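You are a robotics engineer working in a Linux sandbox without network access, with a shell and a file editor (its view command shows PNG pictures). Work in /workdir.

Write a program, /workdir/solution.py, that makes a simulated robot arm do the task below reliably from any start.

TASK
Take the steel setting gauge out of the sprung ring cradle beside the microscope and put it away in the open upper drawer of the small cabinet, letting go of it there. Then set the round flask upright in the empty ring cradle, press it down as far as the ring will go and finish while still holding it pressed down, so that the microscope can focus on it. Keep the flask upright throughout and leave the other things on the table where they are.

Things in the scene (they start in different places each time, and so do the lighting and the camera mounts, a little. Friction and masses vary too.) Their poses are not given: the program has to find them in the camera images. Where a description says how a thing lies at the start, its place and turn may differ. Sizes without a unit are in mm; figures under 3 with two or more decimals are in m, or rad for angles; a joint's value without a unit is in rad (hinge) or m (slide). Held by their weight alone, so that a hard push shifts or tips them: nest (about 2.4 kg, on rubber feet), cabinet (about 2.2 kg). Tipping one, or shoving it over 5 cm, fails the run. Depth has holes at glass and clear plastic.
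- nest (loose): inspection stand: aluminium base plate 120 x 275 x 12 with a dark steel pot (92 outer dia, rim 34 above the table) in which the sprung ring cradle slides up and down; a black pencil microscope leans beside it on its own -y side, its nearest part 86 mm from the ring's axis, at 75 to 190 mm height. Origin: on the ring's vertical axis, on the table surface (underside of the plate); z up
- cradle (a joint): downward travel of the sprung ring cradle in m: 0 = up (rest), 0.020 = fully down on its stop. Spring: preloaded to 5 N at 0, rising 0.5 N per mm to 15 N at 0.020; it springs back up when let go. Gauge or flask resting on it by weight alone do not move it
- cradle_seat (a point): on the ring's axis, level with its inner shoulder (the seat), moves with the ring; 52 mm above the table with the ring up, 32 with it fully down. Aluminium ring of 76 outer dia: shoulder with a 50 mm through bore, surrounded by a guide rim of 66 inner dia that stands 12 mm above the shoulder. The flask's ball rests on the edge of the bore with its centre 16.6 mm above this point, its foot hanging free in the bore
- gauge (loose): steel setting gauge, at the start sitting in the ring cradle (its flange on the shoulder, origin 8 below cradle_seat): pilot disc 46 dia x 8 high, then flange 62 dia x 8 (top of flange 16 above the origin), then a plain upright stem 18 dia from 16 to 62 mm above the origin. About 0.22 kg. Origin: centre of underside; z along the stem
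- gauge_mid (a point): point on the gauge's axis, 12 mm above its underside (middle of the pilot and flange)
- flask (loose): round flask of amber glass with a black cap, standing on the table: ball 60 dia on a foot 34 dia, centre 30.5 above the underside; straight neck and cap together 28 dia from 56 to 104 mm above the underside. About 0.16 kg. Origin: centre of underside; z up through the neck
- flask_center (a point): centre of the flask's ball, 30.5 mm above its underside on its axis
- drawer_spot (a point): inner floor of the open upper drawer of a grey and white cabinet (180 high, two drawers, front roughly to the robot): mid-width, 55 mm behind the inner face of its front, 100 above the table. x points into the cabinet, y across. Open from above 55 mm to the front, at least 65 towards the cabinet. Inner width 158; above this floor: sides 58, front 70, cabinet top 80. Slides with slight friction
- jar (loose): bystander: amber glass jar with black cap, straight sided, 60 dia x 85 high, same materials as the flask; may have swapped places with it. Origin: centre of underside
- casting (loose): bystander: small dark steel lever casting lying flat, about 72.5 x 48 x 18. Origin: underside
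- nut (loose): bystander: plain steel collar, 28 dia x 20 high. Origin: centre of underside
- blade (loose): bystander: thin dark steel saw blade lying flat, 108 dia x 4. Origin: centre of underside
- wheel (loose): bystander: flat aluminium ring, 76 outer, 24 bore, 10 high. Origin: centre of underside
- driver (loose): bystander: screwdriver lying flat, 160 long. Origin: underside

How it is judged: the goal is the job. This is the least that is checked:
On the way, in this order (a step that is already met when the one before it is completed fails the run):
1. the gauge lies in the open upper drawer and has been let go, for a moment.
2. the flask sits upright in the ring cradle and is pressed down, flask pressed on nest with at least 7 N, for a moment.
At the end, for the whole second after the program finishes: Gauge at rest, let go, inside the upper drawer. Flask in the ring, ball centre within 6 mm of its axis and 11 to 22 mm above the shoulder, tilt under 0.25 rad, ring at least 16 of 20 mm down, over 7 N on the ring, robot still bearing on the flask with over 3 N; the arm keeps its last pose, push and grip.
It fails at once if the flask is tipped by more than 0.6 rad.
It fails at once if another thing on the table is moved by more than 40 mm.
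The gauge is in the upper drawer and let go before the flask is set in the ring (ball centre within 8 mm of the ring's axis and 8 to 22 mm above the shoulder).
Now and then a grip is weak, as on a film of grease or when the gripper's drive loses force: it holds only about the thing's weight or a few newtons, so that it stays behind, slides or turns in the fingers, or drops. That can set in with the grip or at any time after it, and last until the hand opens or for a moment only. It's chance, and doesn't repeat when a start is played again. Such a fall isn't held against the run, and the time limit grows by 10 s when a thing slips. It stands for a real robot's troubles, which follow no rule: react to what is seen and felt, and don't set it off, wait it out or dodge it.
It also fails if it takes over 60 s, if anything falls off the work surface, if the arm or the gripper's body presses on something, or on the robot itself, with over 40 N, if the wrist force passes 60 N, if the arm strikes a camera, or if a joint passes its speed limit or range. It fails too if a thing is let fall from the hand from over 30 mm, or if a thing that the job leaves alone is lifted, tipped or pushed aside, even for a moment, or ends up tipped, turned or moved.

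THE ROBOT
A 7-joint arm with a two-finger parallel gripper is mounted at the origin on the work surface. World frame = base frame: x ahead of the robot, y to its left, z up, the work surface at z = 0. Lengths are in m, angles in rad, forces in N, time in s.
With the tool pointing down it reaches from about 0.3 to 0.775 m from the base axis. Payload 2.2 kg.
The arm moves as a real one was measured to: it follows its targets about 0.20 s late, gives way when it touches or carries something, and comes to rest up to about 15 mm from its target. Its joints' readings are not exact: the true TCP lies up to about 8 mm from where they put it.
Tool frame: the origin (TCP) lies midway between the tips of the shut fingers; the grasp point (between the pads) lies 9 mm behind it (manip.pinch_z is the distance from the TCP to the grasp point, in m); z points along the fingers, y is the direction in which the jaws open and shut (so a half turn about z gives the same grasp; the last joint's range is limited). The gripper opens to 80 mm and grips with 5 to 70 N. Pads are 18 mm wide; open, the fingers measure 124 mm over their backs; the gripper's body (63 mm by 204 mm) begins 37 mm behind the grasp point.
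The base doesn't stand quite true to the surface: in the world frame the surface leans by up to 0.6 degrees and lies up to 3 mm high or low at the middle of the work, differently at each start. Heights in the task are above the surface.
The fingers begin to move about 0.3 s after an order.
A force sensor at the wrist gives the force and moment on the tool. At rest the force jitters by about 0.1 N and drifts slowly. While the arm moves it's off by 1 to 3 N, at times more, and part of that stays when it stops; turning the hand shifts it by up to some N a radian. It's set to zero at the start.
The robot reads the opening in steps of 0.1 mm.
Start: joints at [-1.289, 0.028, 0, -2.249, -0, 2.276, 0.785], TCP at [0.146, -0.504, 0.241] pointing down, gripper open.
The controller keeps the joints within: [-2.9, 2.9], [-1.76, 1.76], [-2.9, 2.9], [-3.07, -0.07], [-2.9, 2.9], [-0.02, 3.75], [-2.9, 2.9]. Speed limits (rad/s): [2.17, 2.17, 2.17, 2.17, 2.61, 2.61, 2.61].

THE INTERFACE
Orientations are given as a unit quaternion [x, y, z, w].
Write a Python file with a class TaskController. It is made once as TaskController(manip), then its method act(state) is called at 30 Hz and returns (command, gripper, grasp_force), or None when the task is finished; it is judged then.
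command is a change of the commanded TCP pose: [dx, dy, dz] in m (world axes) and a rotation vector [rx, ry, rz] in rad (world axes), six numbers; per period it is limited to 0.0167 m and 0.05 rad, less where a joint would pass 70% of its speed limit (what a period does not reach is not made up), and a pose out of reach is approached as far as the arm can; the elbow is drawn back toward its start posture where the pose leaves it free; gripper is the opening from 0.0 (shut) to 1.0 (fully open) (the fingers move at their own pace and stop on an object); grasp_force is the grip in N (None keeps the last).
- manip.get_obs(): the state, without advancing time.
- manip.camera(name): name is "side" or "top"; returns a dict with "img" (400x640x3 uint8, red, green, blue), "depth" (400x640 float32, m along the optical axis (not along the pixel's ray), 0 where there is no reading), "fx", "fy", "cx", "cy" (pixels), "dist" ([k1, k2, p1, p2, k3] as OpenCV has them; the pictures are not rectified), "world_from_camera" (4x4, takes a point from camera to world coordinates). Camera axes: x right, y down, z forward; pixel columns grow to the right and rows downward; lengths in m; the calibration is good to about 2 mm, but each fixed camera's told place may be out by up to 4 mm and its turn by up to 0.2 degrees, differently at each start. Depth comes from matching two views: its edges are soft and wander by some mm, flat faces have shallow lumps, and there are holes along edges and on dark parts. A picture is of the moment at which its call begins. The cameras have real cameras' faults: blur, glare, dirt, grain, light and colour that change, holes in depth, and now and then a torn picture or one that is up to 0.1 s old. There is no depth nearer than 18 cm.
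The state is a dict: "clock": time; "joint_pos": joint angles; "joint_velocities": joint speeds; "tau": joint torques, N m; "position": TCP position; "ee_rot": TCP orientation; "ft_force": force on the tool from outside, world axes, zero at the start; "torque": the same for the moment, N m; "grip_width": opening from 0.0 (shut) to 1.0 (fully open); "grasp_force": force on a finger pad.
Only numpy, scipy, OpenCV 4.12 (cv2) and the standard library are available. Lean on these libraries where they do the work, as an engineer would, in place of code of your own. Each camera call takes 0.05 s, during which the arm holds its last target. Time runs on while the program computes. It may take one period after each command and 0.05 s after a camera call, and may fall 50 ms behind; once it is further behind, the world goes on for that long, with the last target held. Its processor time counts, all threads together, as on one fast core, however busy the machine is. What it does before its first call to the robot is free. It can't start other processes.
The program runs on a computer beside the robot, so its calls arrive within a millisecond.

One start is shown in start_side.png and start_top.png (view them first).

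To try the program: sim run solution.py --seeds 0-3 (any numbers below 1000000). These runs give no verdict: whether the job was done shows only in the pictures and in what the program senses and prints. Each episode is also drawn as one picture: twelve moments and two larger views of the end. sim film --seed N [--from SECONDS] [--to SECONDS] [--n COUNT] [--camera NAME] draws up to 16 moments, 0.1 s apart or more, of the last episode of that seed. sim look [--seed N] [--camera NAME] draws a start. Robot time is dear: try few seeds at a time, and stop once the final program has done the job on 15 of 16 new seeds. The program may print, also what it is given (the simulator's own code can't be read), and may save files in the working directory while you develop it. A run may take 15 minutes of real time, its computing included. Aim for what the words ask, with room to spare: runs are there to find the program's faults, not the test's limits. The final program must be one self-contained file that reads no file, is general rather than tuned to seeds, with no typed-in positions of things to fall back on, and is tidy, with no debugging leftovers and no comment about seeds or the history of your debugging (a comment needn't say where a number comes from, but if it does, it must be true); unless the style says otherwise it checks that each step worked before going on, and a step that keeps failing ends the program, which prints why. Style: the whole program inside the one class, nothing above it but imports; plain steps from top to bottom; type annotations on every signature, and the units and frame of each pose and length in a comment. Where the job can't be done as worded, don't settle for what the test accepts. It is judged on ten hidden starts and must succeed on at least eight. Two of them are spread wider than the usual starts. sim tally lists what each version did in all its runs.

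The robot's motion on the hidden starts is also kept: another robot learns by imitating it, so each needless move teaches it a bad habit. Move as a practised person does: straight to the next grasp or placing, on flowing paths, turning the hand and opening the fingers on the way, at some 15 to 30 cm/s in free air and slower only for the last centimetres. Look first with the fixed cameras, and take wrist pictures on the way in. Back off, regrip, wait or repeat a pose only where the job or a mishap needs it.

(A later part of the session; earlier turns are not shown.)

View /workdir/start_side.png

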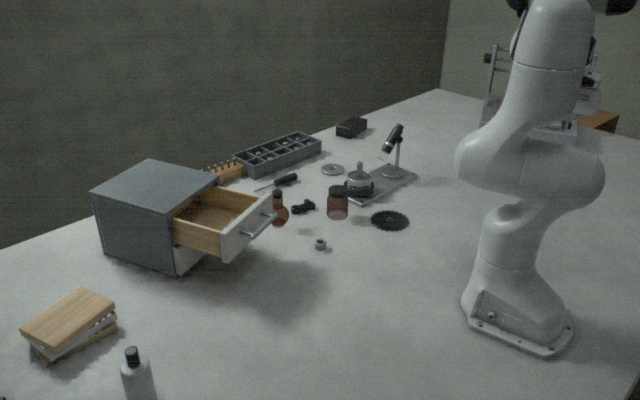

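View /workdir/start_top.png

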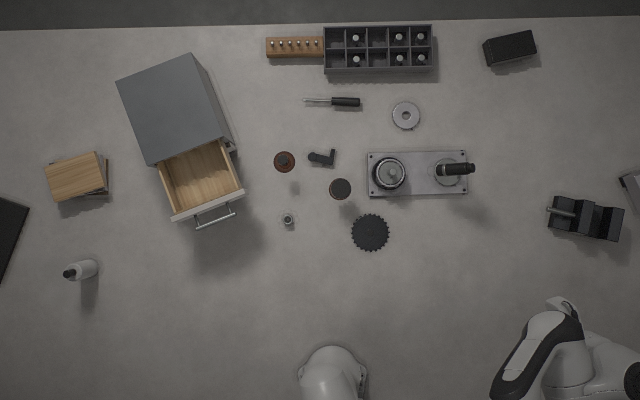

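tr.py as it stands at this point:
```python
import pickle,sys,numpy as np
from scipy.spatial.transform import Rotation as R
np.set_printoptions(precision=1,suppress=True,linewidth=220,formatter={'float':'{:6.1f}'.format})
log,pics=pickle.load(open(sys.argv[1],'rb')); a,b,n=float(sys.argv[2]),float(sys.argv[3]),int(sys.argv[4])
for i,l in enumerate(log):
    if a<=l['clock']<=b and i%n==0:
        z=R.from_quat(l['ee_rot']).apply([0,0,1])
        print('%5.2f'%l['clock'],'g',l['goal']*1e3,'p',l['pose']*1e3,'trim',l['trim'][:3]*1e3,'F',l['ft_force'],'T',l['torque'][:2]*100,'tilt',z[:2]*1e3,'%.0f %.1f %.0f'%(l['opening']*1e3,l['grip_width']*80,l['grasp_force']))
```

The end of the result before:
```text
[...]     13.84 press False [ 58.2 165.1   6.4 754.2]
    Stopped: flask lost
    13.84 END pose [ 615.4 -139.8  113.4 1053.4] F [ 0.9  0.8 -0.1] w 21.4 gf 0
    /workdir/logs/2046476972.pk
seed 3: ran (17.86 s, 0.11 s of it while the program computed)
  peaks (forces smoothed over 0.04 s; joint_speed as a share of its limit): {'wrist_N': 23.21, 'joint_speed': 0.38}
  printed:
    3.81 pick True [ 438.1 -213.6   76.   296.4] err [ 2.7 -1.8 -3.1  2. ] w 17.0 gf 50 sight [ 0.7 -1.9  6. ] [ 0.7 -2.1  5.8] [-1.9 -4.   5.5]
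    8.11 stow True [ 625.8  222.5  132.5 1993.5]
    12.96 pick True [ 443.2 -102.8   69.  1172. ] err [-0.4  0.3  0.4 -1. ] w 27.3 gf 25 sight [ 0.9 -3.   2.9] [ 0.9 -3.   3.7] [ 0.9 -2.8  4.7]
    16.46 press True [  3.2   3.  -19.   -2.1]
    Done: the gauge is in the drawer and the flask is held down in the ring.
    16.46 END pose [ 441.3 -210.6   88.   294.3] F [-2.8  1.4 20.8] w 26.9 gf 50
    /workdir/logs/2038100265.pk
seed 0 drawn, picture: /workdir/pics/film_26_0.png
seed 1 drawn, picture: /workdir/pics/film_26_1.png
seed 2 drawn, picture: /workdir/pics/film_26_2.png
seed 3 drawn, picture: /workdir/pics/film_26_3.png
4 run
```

```bash
cd /workdir; python3 tr.py logs/2046476972.pk 12.8 20 1; echo; python3 tr.py logs/2037540580.pk 13 20 3; echo;python3 tr.py logs/2038100265.pk 8 13 5; python3 tr.py logs/2038100265.pk 2.4 4 3
```

View /workdir/pics/film_26_3.png

```text
12.81 g [ 609.7 -129.3   69.0 1091.0] p [ 612.6 -129.2   67.5 1087.9] trim [   6.2   -0.9    1.1] F [  -0.0    1.1    0.3] T [   3.3   -3.6] tilt [ -15.3   -2.8] 0 49.9 0
12.84 g [ 609.7 -129.3   69.0 1091.0] p [ 612.7 -129.0   67.5 1087.9] trim [   5.9   -0.9    1.3] F [   0.2    1.3    0.2] T [   3.3   -3.7] tilt [ -15.2   -2.1] 0 46.8 0
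12.88 g [ 609.7 -129.3   69.0 1091.0] p [ 612.7 -128.8   67.4 1087.9] trim [   5.6   -1.0    1.5] F [  -0.2    1.2    0.3] T [   3.4   -2.7] tilt [ -15.1   -1.4] 0 43.6 0
12.91 g [ 609.7 -129.3   69.0 1091.0] p [ 612.7 -128.7   67.4 1087.8] trim [   5.3   -1.1    1.6] F [  -0.1    1.0   -0.1] T [   2.7   -2.5] tilt [ -15.0   -0.7] 0 40.4 0
12.94 g [ 609.7 -129.3   69.0 1091.0] p [ 612.7 -128.6   67.4 1087.6] trim [   5.3   -1.1    1.6] F [  -0.0    0.8    0.3] T [   2.8   -3.9] tilt [ -15.0   -0.1] 0 37.1 0
12.97 g [ 609.7 -129.3   69.0 1091.0] p [ 612.7 -128.6   67.3 1087.4] trim [   5.3   -1.1    1.6] F [  -0.0    0.8    0.0] T [   2.7   -2.9] tilt [ -14.9    0.6] 0 33.8 0
13.01 g [ 609.7 -129.3   69.0 1091.0] p [ 612.6 -128.6   67.3 1087.1] trim [   5.3   -1.1    1.6] F [  -0.2    0.7    0.2] T [  -5.3    3.2] tilt [ -14.8    1.2] 0 30.5 0
13.04 g [ 609.7 -129.3   69.1 1091.0] p [ 612.0 -128.9   68.1 1086.7] trim [   4.9   -1.2    1.9] F [   0.7    1.6   -1.0] T [  35.4  -27.7] tilt [ -14.7    1.7] 0 27.3 25
13.07 g [ 609.7 -129.3   69.2 1091.0] p [ 612.0 -128.9   68.1 1086.3] trim [   4.4   -1.3    2.2] F [   0.4    0.9    0.5] T [  10.3   -7.1] tilt [ -14.4    2.3] 0 26.9 50
13.11 g [ 609.7 -129.3   69.6 1091.0] p [ 612.0 -128.9   68.1 1086.0] trim [   4.0   -1.3    2.4] F [  -0.0    0.8    1.4] T [   3.9    4.6] tilt [ -14.1    2.9] 0 26.9 50
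13.14 g [ 609.7 -129.3   70.2 1091.0] p [ 612.0 -129.0   68.1 1085.7] trim [   3.6   -1.4    2.7] F [  -0.3    0.8    2.1] T [   7.2    7.9] tilt [ -13.9    3.5] 0 26.9 50
13.18 g [ 609.7 -129.3   71.1 1091.0] p [ 612.0 -129.0   68.1 1085.4] trim [   3.3   -1.4    2.8] F [  -0.5    0.7    1.9] T [   6.2    9.3] tilt [ -13.7    4.0] 0 26.9 50
13.21 g [ 609.7 -129.3   72.4 1091.0] p [ 612.0 -129.0   68.1 1085.1] trim [   3.1   -1.4    3.0] F [  -0.5    0.8    1.4] T [   7.7    9.0] tilt [ -13.6    4.6] 0 26.9 50
13.24 g [ 609.7 -129.3   74.3 1091.0] p [ 612.0 -129.1   68.1 1085.2] trim [   3.0   -1.4    3.0] F [  -0.4    0.8    0.6] T [   1.8    3.7] tilt [ -13.5    5.0] 0 27.0 37
13.28 g [ 609.7 -129.3   76.6 1091.0] p [ 612.0 -129.1   68.1 1085.4] trim [   2.8   -1.4    3.0] F [  -0.2    1.2    0.7] T [   6.7    0.9] tilt [ -13.5    5.2] 0 27.5 14
13.31 g [ 609.7 -129.3   79.4 1091.0] p [ 612.0 -129.2   68.1 1085.7] trim [   2.6   -1.4    3.1] F [  -0.1    1.2   -0.3] T [   8.4   -1.8] tilt [ -13.4    5.4] 0 27.5 10
13.34 g [ 609.7 -129.3   82.6 1091.0] p [ 612.0 -129.2   68.2 1086.2] trim [   2.4   -1.5    3.4] F [   0.0    0.9   -1.1] T [   6.0   -3.7] tilt [ -13.4    5.5] 0 27.6 10
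13.38 g [ 609.7 -129.3   86.2 1091.0] p [ 612.1 -129.2   68.3 1086.9] trim [   2.1   -1.5    3.7] F [   0.1    0.9   -1.4] T [   6.2   -2.2] tilt [ -13.3    5.5] 0 27.6 9
13.41 g [ 609.7 -129.4   90.1 1090.8] p [ 612.2 -129.2   68.6 1087.6] trim [   1.8   -1.5    4.2] F [  -0.3    0.9   -1.6] T [   5.8   -0.4] tilt [ -12.8    5.4] 0 27.6 9
13.44 g [ 609.6 -129.5   94.2 1090.0] p [ 612.4 -129.3   69.2 1088.4] trim [   1.5   -1.5    4.8] F [  -0.4    1.1   -1.8] T [   4.5    0.8] tilt [ -11.9    5.0] 0 27.6 9
13.47 g [ 609.5 -130.0   98.3 1088.0] p [ 612.9 -129.5   70.3 1089.2] trim [   1.1   -1.4    5.5] F [   0.0    0.9   -1.7] T [   2.2    3.5] tilt [ -10.3    4.4] 0 27.6 9
13.51 g [ 609.2 -130.8  102.5 1084.2] p [ 613.5 -129.8   71.9 1090.1] trim [   0.6   -1.3    6.2] F [  -0.1    1.3   -1.6] T [   2.1    3.8] tilt [  -7.9    3.6] 0 27.6 9
13.54 g [ 608.8 -132.2  106.6 1077.9] p [ 614.3 -130.1   74.0 1091.0] trim [  -0.0   -1.2    7.0] F [  -0.4    1.5   -2.1] T [   1.8   -1.0] tilt [  -4.9    2.6] 0 27.6 9
13.57 g [ 608.2 -134.3  110.5 1068.4] p [ 615.1 -130.4   76.7 1091.7] trim [  -0.7   -1.0    7.9] F [  -0.3    0.7   -2.5] T [   3.1   -0.0] tilt [  -2.2    1.9] 0 27.6 9
13.61 g [ 607.3 -137.2  114.3 1055.3] p [ 615.7 -130.8   80.0 1092.2] trim [  -1.4   -0.8    8.7] F [  -0.4   -0.3   -1.5] T [   3.4   -0.2] tilt [  -0.3    1.5] 0 27.6 9
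13.64 g [ 606.1 -141.1  117.9 1037.9] p [ 616.2 -131.2   83.7 1092.2] trim [  -2.2   -0.6    9.5] F [   0.7    0.6   -1.1] T [   5.0    0.5] tilt [   1.3    1.4] 0 27.6 9
13.68 g [ 604.7 -145.9  121.3 1016.4] p [ 616.6 -131.7   88.0 1091.7] trim [  -3.0   -0.3   10.3] F [   0.7    0.9   -2.2] T [   7.9   -1.2] tilt [   2.6    1.8] 0 27.6 9
13.71 g [ 603.0 -151.5  124.5  991.0] p [ 616.9 -132.4   92.7 1090.1] trim [  -3.8   -0.1   10.9] F [  -0.3    0.9   -1.8] T [  12.2   -3.7] tilt [   3.9    2.6] 0 27.6 9
13.74 g [ 601.1 -158.0  127.6  961.9] p [ 617.0 -133.4   97.7 1086.0] trim [  -4.6    0.1   11.4] F [   0.2    0.2   -2.6] T [  13.2   -5.7] tilt [   5.2    3.5] 0 27.5 9
13.78 g [ 599.0 -165.0  130.6  930.2] p [ 616.8 -134.8  102.9 1078.7] trim [  -5.5    0.2   11.6] F [   1.1    1.9   -0.7] T [  14.4   -7.2] tilt [   6.4    4.4] 0 27.3 9
13.81 g [ 596.8 -172.5  133.5  896.4] p [ 616.3 -136.9  108.1 1067.9] trim [  -6.4    0.2   11.7] F [   0.9    1.4   -0.5] T [  17.5   -8.6] tilt [   7.6    5.2] 0 26.9 9
13.84 g [ 615.4 -139.8  113.4 1053.4] p [ 615.4 -139.8  113.4 1053.4] trim [  -6.4    0.2   11.7] F [   0.9    0.8   -0.1] T [  15.8   -7.0] tilt [   8.6    5.3] 0 21.4 0

13.06 g [ 598.6  -17.9  187.3  367.6] p [ 615.0   18.0  148.9  387.0] trim [  -9.2   -1.9   13.6] F [   0.4    1.9   -1.7] T [  11.7   -7.4] tilt [   2.3    7.2] 0 27.0 50
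13.16 g [ 593.8  -40.2  192.1  352.1] p [ 610.7    4.9  172.4  371.2] trim [ -11.4   -2.5   12.6] F [  -0.1    2.1   -0.1] T [  12.1   -6.4] tilt [   3.7    7.1] 0 27.0 50
13.26 g [ 588.5  -65.3  190.2  334.7] p [ 604.1  -13.8  190.5  356.4] trim [ -12.5   -2.4   10.8] F [   2.0    2.5   -1.0] T [  11.1   -5.6] tilt [   5.8    6.7] 0 27.0 50
13.36 g [ 583.0  -91.3  185.6  316.6] p [ 595.9  -37.4  199.4  342.4] trim [ -12.5   -1.6    8.3] F [   1.3    1.2   -0.1] T [   6.5  -11.3] tilt [   7.4    5.8] 0 27.0 50
13.46 g [ 577.5 -117.0  180.6  298.7] p [ 585.9  -63.8  198.5  328.5] trim [ -11.1   -0.4    6.0] F [  -0.3   -1.5   -0.3] T [   0.9   -4.3] tilt [  -0.5    4.2] 0 27.0 50
13.56 g [ 572.6 -140.1  174.6  282.7] p [ 575.7  -90.5  192.0  314.5] trim [  -8.1    1.0    4.6] F [  -0.2   -0.9   -0.4] T [  -2.3   -3.1] tilt [ -13.1    2.9] 0 27.0 50
13.66 g [ 569.1 -156.4  166.7  271.4] p [ 567.2 -115.7  185.3  300.8] trim [  -4.5    2.0    3.7] F [   1.5   -0.7   -1.6] T [  -4.4   -1.2] tilt [ -18.7    0.9] 0 27.0 50
13.76 g [ 567.4 -164.3  157.3  265.9] p [ 561.8 -137.6  178.8  288.3] trim [  -1.0    2.4    2.9] F [   1.1   -1.1   -1.1] T [  -8.7   -1.6] tilt [ -20.3   -1.8] 0 27.0 50
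13.86 g [ 567.0 -166.4  147.7  264.4] p [ 558.7 -153.8  171.0  278.8] trim [   2.1    2.2    2.1] F [   0.5   -1.0   -2.9] T [ -11.0   -3.6] tilt [ -20.1   -4.6] 0 27.0 50
13.96 g [ 567.0 -166.5  139.0  264.4] p [ 557.2 -162.9  161.2  272.7] trim [   5.2    2.1    1.6] F [  -0.5    0.3   -1.0] T [  -9.6   -4.2] tilt [ -20.9   -7.4] 0 27.0 50
14.06 g [ 567.0 -166.5  131.7  264.4] p [ 557.6 -165.6  150.6  270.1] trim [   7.9    1.9    1.4] F [  -0.1   -1.1   -1.6] T [  -5.3   -3.2] tilt [ -22.4   -9.6] 0 27.0 50
14.16 g [ 567.0 -166.5  125.7  264.4] p [ 560.0 -164.5  140.5  272.6] trim [   9.7    1.2    1.5] F [   0.6    0.6   -0.7] T [   2.4   -6.5] tilt [ -23.4  -10.2] 0 27.0 50
14.26 g [ 567.0 -166.5  120.5  264.4] p [ 563.2 -162.7  132.0  276.3] trim [  10.6   -0.1    2.0] F [  -0.2   -0.4   -0.7] T [   6.9   -9.4] tilt [ -23.9  -10.1] 0 27.0 50
14.36 g [ 567.0 -166.5  115.5  264.4] p [ 565.8 -162.2  125.2  277.9] trim [  10.7   -1.4    2.5] F [  -0.2    0.3   -1.6] T [   7.1   -9.6] tilt [ -24.1  -10.0] 0 27.0 50
14.46 g [ 567.0 -166.5  110.5  264.4] p [ 567.4 -163.5  120.0  276.8] trim [  10.4   -2.2    2.9] F [   0.0    1.5   -2.4] T [   5.5  -10.0] tilt [ -24.0  -10.0] 0 27.0 50
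14.56 g [ 567.0 -166.5  105.5  264.4] p [ 568.1 -165.5  115.7  274.0] trim [  10.0   -2.3    3.1] F [   0.1    0.9   -2.2] T [   3.1   -9.1] tilt [ -23.8   -9.8] 0 27.0 50
14.66 g [ 567.0 -166.5  100.5  264.4] p [ 568.1 -167.1  111.5  271.2] trim [   9.7   -2.0    3.0] F [   0.7    0.0   -1.5] T [   2.5   -7.6] tilt [ -23.4   -9.4] 0 27.0 50
14.76 g [ 567.0 -166.5   95.6  264.4] p [ 569.7 -167.4  108.6  270.7] trim [   8.9   -1.6    2.3] F [   1.9    1.1    0.1] T [  23.2  -34.5] tilt [ -17.9   -9.1] 0 27.0 50
14.86 g [ 567.0 -166.4   91.0  264.4] p [ 571.1 -166.0  105.9  272.7] trim [   7.9   -1.8    1.2] F [   1.3    1.0    3.5] T [  18.3  -25.9] tilt [ -14.2   -8.4] 0 27.0 50
14.96 g [ 567.0 -166.2   86.0  264.4] p [ 571.2 -166.1  103.3  272.5] trim [   7.9   -1.8    1.2] F [  -0.4    1.1    4.0] T [  33.3    1.2] tilt [ -13.2   -8.2] 0 27.0 50
15.06 g [ 566.9 -165.7   81.0  264.4] p [ 571.2 -166.1  100.9  272.1] trim [   7.9   -1.8    1.2] F [  -0.6    1.5    5.5] T [  24.7   19.2] tilt [ -12.6   -7.0] 0 27.0 50
15.16 g [ 566.4 -165.4   76.0  264.4] p [ 571.2 -166.1   98.2  271.7] trim [   7.9   -1.8    1.2] F [  -1.3    0.8    6.7] T [  23.1   31.2] tilt [ -12.0   -6.0] 0 27.0 50
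15.26 g [ 565.6 -165.0   71.0  264.4] p [ 571.2 -166.1   95.4  271.4] trim [   7.9   -1.8    1.2] F [  -1.6    1.5    7.5] T [  22.8   44.2] tilt [ -11.3   -5.2] 0 27.0 50
15.36 g [ 564.5 -164.7   66.0  264.4] p [ 571.2 -166.1   92.5  271.0] trim [   7.9   -1.8    1.2] F [  -1.7    0.7    9.3] T [  22.4   56.1] tilt [ -10.6   -4.5] 0 27.0 50
15.46 g [ 563.1 -164.4   61.0  264.4] p [ 571.2 -166.1   89.7  270.6] trim [   7.9   -1.8    1.2] F [  -2.5    1.1   10.8] T [  23.0   68.1] tilt [  -9.8   -3.8] 0 27.0 50
15.56 g [ 561.4 -164.0   56.1  264.4] p [ 571.2 -166.1   86.9  270.3] trim [   7.9   -1.8    1.2] F [  -2.8    1.1   12.1] T [  25.0   76.0] tilt [  -8.9   -3.2] 0 27.0 50
15.66 g [ 558.8 -163.4   53.9  264.4] p [ 571.2 -166.3   84.9  269.7] trim [   7.9   -1.8    1.2] F [  -5.6    2.1   18.2] T [  42.4  136.9] tilt [  -6.6   -3.0] 0 26.9 50
15.76 g [ 555.1 -162.5   53.5  264.4] p [ 571.1 -166.3   84.8  269.2] trim [   7.9   -1.8    1.2] F [  -5.7    2.3   21.0] T [  43.3  149.9] tilt [  -5.6   -2.2] 0 26.9 50
15.86 g [ 552.0 -161.8   53.3  264.4] p [ 570.9 -166.3   84.8  268.7] trim [   7.9   -1.8    1.2] F [  -4.6    1.7   21.0] T [  33.9  118.2] tilt [  -2.3   -2.2] 0 26.9 50
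15.96 g [ 550.4 -161.5   53.0  264.4] p [ 570.5 -166.2   84.7  268.3] trim [   7.9   -1.8    1.2] F [  -2.9    1.3   21.0] T [  25.6   84.6] tilt [   3.4   -3.1] 0 26.9 50

 8.07 g [ 624.6  222.4  132.8 1998.7] p [ 625.8  222.6  132.6 1993.6] trim [   2.4    1.6    5.3] F [  -1.6   -0.4   -0.1] T [   4.2    3.1] tilt [ -10.2  -11.5] 56 29.3 0
 8.24 g [ 624.6  222.4  134.9 1998.7] p [ 625.7  222.3  132.0 1993.6] trim [   1.6    1.7    5.8] F [  -1.8   -0.4   -0.5] T [   4.6    1.8] tilt [ -11.3  -11.9] 56 45.7 0
 8.41 g [ 624.6  222.4  146.5 1998.7] p [ 625.8  222.6  132.7 1995.9] trim [   1.1    1.6    6.2] F [  -1.8   -1.0   -0.7] T [   4.7    3.2] tilt [ -10.8  -11.4] 56 55.5 0
 8.57 g [ 623.9  221.1  168.5 1995.4] p [ 627.6  223.6  139.7 1997.4] trim [  -0.2    1.1    7.0] F [  -1.0   -0.3   -1.0] T [   4.8    5.1] tilt [  -1.7   -7.3] 56 56.0 0
 8.74 g [ 616.1  207.2  188.5 1960.0] p [ 629.0  223.4  157.3 1995.4] trim [  -2.6    0.4    8.8] F [  -2.0    0.4   -1.6] T [   7.2    5.9] tilt [   7.1   -4.1] 56 56.0 0
 8.91 g [ 597.8  174.3  194.9 1876.4] p [ 627.6  215.9  182.4 1975.0] trim [  -6.3   -0.5    9.4] F [  -0.6   -0.1   -0.5] T [  13.8   -0.6] tilt [  11.1   -3.4] 56 56.0 0
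 9.07 g [ 575.9  135.1  194.8 1776.8] p [ 614.5  190.0  197.0 1927.0] trim [ -11.5   -2.6    7.9] F [   0.0    2.2    0.3] T [  15.0   -3.4] tilt [   4.9   -8.0] 56 56.0 0
 9.24 g [ 554.1   96.1  191.9 1677.7] p [ 590.6  147.9  198.2 1835.9] trim [ -15.2   -2.9    6.2] F [  -1.9    0.5    0.1] T [   6.3   -0.0] tilt [ -12.6  -14.9] 56 56.0 0
 9.41 g [ 532.8   57.8  183.2 1580.3] p [ 564.0  103.3  193.5 1726.1] trim [ -16.8   -0.2    6.2] F [  -3.0   -1.1    1.0] T [   1.9   -0.7] tilt [ -20.1  -16.9] 56 56.0 0
 9.57 g [ 511.6   19.8  171.7 1483.7] p [ 537.1   64.4  185.9 1619.2] trim [ -15.6    2.6    6.5] F [  -1.3   -1.5    1.7] T [   3.7    0.6] tilt [ -23.3  -16.8] 56 56.0 0
 9.74 g [ 490.4  -18.2  160.0 1387.2] p [ 512.7   29.3  175.7 1518.8] trim [ -12.8    4.0    6.4] F [  -0.3   -0.7    1.2] T [   6.9    0.2] tilt [ -24.6  -15.8] 56 56.0 0
 9.91 g [ 469.3  -56.0  148.4 1291.1] p [ 491.2   -7.0  164.1 1420.8] trim [  -9.8    4.4    6.3] F [  -0.5    0.1    1.1] T [   6.2   -1.2] tilt [ -25.3  -14.2] 56 56.0 0
10.07 g [ 451.5  -87.9  136.1 1209.9] p [ 471.3  -44.9  152.3 1323.7] trim [  -7.4    4.9    6.2] F [   0.2    1.9   -0.8] T [   4.4   -1.4] tilt [ -25.8  -12.3] 56 56.0 0
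10.24 g [ 443.9 -101.5  122.2 1175.3] p [ 452.8  -79.4  140.8 1237.3] trim [  -5.7    5.0    5.9] F [  -0.0   -2.3   -0.7] T [  -4.4   -1.1] tilt [ -25.1   -9.8] 56 56.0 0
10.56 g [ 443.2 -102.8   93.5 1172.0] p [ 436.8 -101.1  121.8 1169.3] trim [  -1.3    3.6    0.0] F [  -1.1    0.9    0.0] T [   4.9   -0.6] tilt [ -14.1   -4.5] 56 56.0 0
10.72 g [ 443.2 -102.8   79.2 1172.0] p [ 437.4  -99.7  106.6 1159.7] trim [   1.5    2.1   -4.8] F [   0.3    0.3   -1.2] T [   3.2   -1.9] tilt [  -9.5   -4.3] 56 56.0 0
10.89 g [ 443.2 -102.8   70.7 1172.0] p [ 436.7  -97.8   85.6 1154.7] trim [   4.8   -0.5   -5.8] F [  -1.4    0.3   -1.7] T [   7.0    1.5] tilt [ -11.3   -5.5] 56 56.0 0
11.06 g [ 443.2 -102.8   69.0 1172.0] p [ 438.3  -99.4   70.1 1158.6] trim [   7.2   -2.3   -4.5] F [  -1.6    0.8   -0.1] T [   5.9    1.1] tilt [ -15.5   -6.8] 56 56.0 0
11.22 g [ 443.2 -102.8   69.0 1172.0] p [ 442.3 -102.7   64.9 1163.4] trim [   7.8   -2.4   -2.4] F [  -1.2    0.3   -0.1] T [   3.1   -2.1] tilt [ -16.7   -7.1] 56 56.0 0
11.39 g [ 443.2 -102.8   69.0 1172.0] p [ 445.8 -104.2   65.9 1166.0] trim [   6.4   -1.6   -0.8] F [  -1.0    0.0   -0.5] T [   3.5   -1.6] tilt [ -11.4   -6.9] 56 56.0 0
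11.56 g [ 443.2 -102.8   69.0 1172.0] p [ 446.6 -103.5   66.1 1168.0] trim [   4.7   -1.3    0.6] F [  -1.3    0.3   -0.5] T [   5.1   -1.5] tilt [ -10.1   -5.7] 56 56.0 0
11.72 g [ 443.2 -102.8   69.0 1172.0] p [ 446.7 -102.8   66.1 1168.9] trim [   3.0   -1.3    2.0] F [  -1.2    0.3   -0.6] T [   5.1    0.0] tilt [ -10.0   -4.4] 56 56.0 0
11.89 g [ 443.2 -102.8   69.0 1172.0] p [ 446.6 -103.0   66.0 1169.1] trim [   1.3   -1.2    3.5] F [  -1.0    0.3   -0.6] T [   3.8    0.5] tilt [  -9.9   -3.4] 56 56.0 0
12.06 g [ 443.2 -102.8   69.0 1172.0] p [ 446.6 -103.4   66.1 1169.0] trim [  -0.4   -1.0    5.0] F [  -1.3    0.2   -0.7] T [   4.6    0.3] tilt [  -9.4   -2.4] 56 56.0 0
12.22 g [ 443.2 -102.8   69.0 1172.0] p [ 447.0 -103.5   67.0 1169.1] trim [  -2.3   -0.6    6.0] F [  -1.3    0.2   -0.4] T [   4.0   -0.3] tilt [  -7.3   -1.6] 56 56.0 0
12.39 g [ 443.2 -102.8   69.0 1172.0] p [ 446.2 -103.2   68.0 1169.3] trim [  -3.8   -0.4    6.4] F [  -1.0    0.5   -0.4] T [   3.8   -0.7] tilt [  -6.2   -0.5] 0 56.0 0
12.56 g [ 443.2 -102.8   69.0 1172.0] p [ 444.5 -102.7   68.8 1169.6] trim [  -4.5   -0.5    6.6] F [  -0.7    0.3   -0.4] T [   3.9    0.5] tilt [  -6.3    0.9] 0 56.0 0
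12.72 g [ 443.2 -102.8   69.0 1172.0] p [ 443.3 -102.5   69.3 1169.9] trim [  -4.6   -0.7    6.4] F [  -0.9    0.5   -0.5] T [   4.3    0.4] tilt [  -6.3    2.1] 0 49.9 0
12.89 g [ 443.2 -102.8   69.0 1172.0] p [ 442.8 -102.5   69.4 1170.6] trim [  -4.5   -0.8    6.3] F [  -1.0    0.1   -0.6] T [   3.3    0.1] tilt [  -6.3    2.7] 0 33.8 0
 2.51 g [ 438.1 -213.6   97.9  296.4] p [ 439.2 -214.6  125.4  292.7] trim [   7.2   -6.9   -4.9] F [  -0.3   -0.4   -0.5] T [   0.9   -7.3] tilt [  -6.0   11.6] 56 56.0 0
 2.61 g [ 438.1 -213.6   89.2  296.4] p [ 439.0 -216.7  115.4  291.3] trim [   7.0   -6.2   -5.2] F [   0.3   -0.2   -0.9] T [  -3.0   -5.8] tilt [  -6.0   11.4] 56 56.0 0
 2.71 g [ 438.1 -213.6   82.1  296.4] p [ 438.0 -217.7  103.2  291.0] trim [   7.1   -4.7   -5.1] F [   0.3   -0.6   -1.0] T [  -2.9   -3.4] tilt [  -6.5   11.5] 56 56.0 0
 2.81 g [ 438.1 -213.6   77.8  296.4] p [ 437.2 -217.0   90.8  291.7] trim [   7.5   -3.8   -4.9] F [  -0.0   -0.5   -0.8] T [  -2.9   -2.8] tilt [  -7.9   13.5] 56 56.0 0
 2.91 g [ 438.1 -213.6   76.2  296.4] p [ 437.2 -215.3   80.9  292.9] trim [   7.8   -3.5   -4.0] F [  -0.7   -0.2   -2.0] T [  -0.5   -2.6] tilt [  -9.4   16.2] 56 56.0 0
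 3.01 g [ 438.1 -213.6   76.0  296.4] p [ 438.0 -213.8   74.6  294.5] trim [   7.7   -3.6   -2.7] F [  -0.5   -0.3   -1.1] T [  -0.1   -4.4] tilt [ -10.3   18.1] 56 56.0 0
 3.11 g [ 438.1 -213.6   76.0  296.4] p [ 439.1 -213.2   72.2  296.6] trim [   7.3   -3.7   -1.5] F [  -0.5    0.2   -1.1] T [  -0.1   -5.9] tilt [ -11.1   17.8] 0 56.0 0
 3.21 g [ 438.1 -213.6   76.0  296.4] p [ 440.2 -213.7   72.5  297.8] trim [   6.7   -3.6   -0.5] F [  -0.0   -0.5   -0.5] T [  -0.8   -5.6] tilt [ -10.6   15.4] 0 56.0 0
 3.31 g [ 438.1 -213.6   76.0  296.4] p [ 440.9 -214.5   72.9  298.1] trim [   5.7   -3.3    0.4] F [   0.1   -0.5   -0.2] T [  -0.1   -5.4] tilt [  -9.9   12.9] 0 56.0 0
 3.41 g [ 438.1 -213.6   76.0  296.4] p [ 440.9 -215.1   72.9  298.0] trim [   4.9   -2.8    1.3] F [  -0.2   -0.4   -0.4] T [  -0.9   -4.9] tilt [ -10.4   11.1] 0 52.7 0
 3.51 g [ 438.1 -213.6   76.0  296.4] p [ 440.7 -215.4   72.8  298.0] trim [   4.2   -2.2    2.3] F [  -0.3   -0.2   -0.2] T [  -0.1   -3.6] tilt [ -11.5    9.8] 0 43.6 0
 3.61 g [ 438.1 -213.6   76.0  296.4] p [ 440.5 -215.5   72.6  298.5] trim [   3.5   -1.6    3.3] F [  -0.3   -0.2   -0.4] T [   0.2   -4.7] tilt [ -12.6    8.4] 0 33.8 0
 3.71 g [ 438.1 -213.6   76.0  296.4] p [ 440.5 -215.5   72.5  299.2] trim [   3.2   -1.5    3.6] F [  -0.3   -0.2   -0.6] T [   0.3   -4.8] tilt [ -13.4    7.1] 0 23.8 0
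 3.81 g [ 438.1 -213.6   76.1  296.4] p [ 440.8 -215.3   72.9  298.4] trim [   2.7   -1.1    4.2] F [  -0.3    0.1   -2.1] T [  -1.3    0.3] tilt [ -13.0    6.1] 0 17.0 50
 3.91 g [ 438.1 -213.6   77.2  296.4] p [ 440.8 -215.2   72.8  296.6] trim [   1.6   -0.4    5.5] F [  -0.4    0.1   -1.0] T [   3.3   -5.6] tilt [ -13.4    5.8] 0 17.0 50
```

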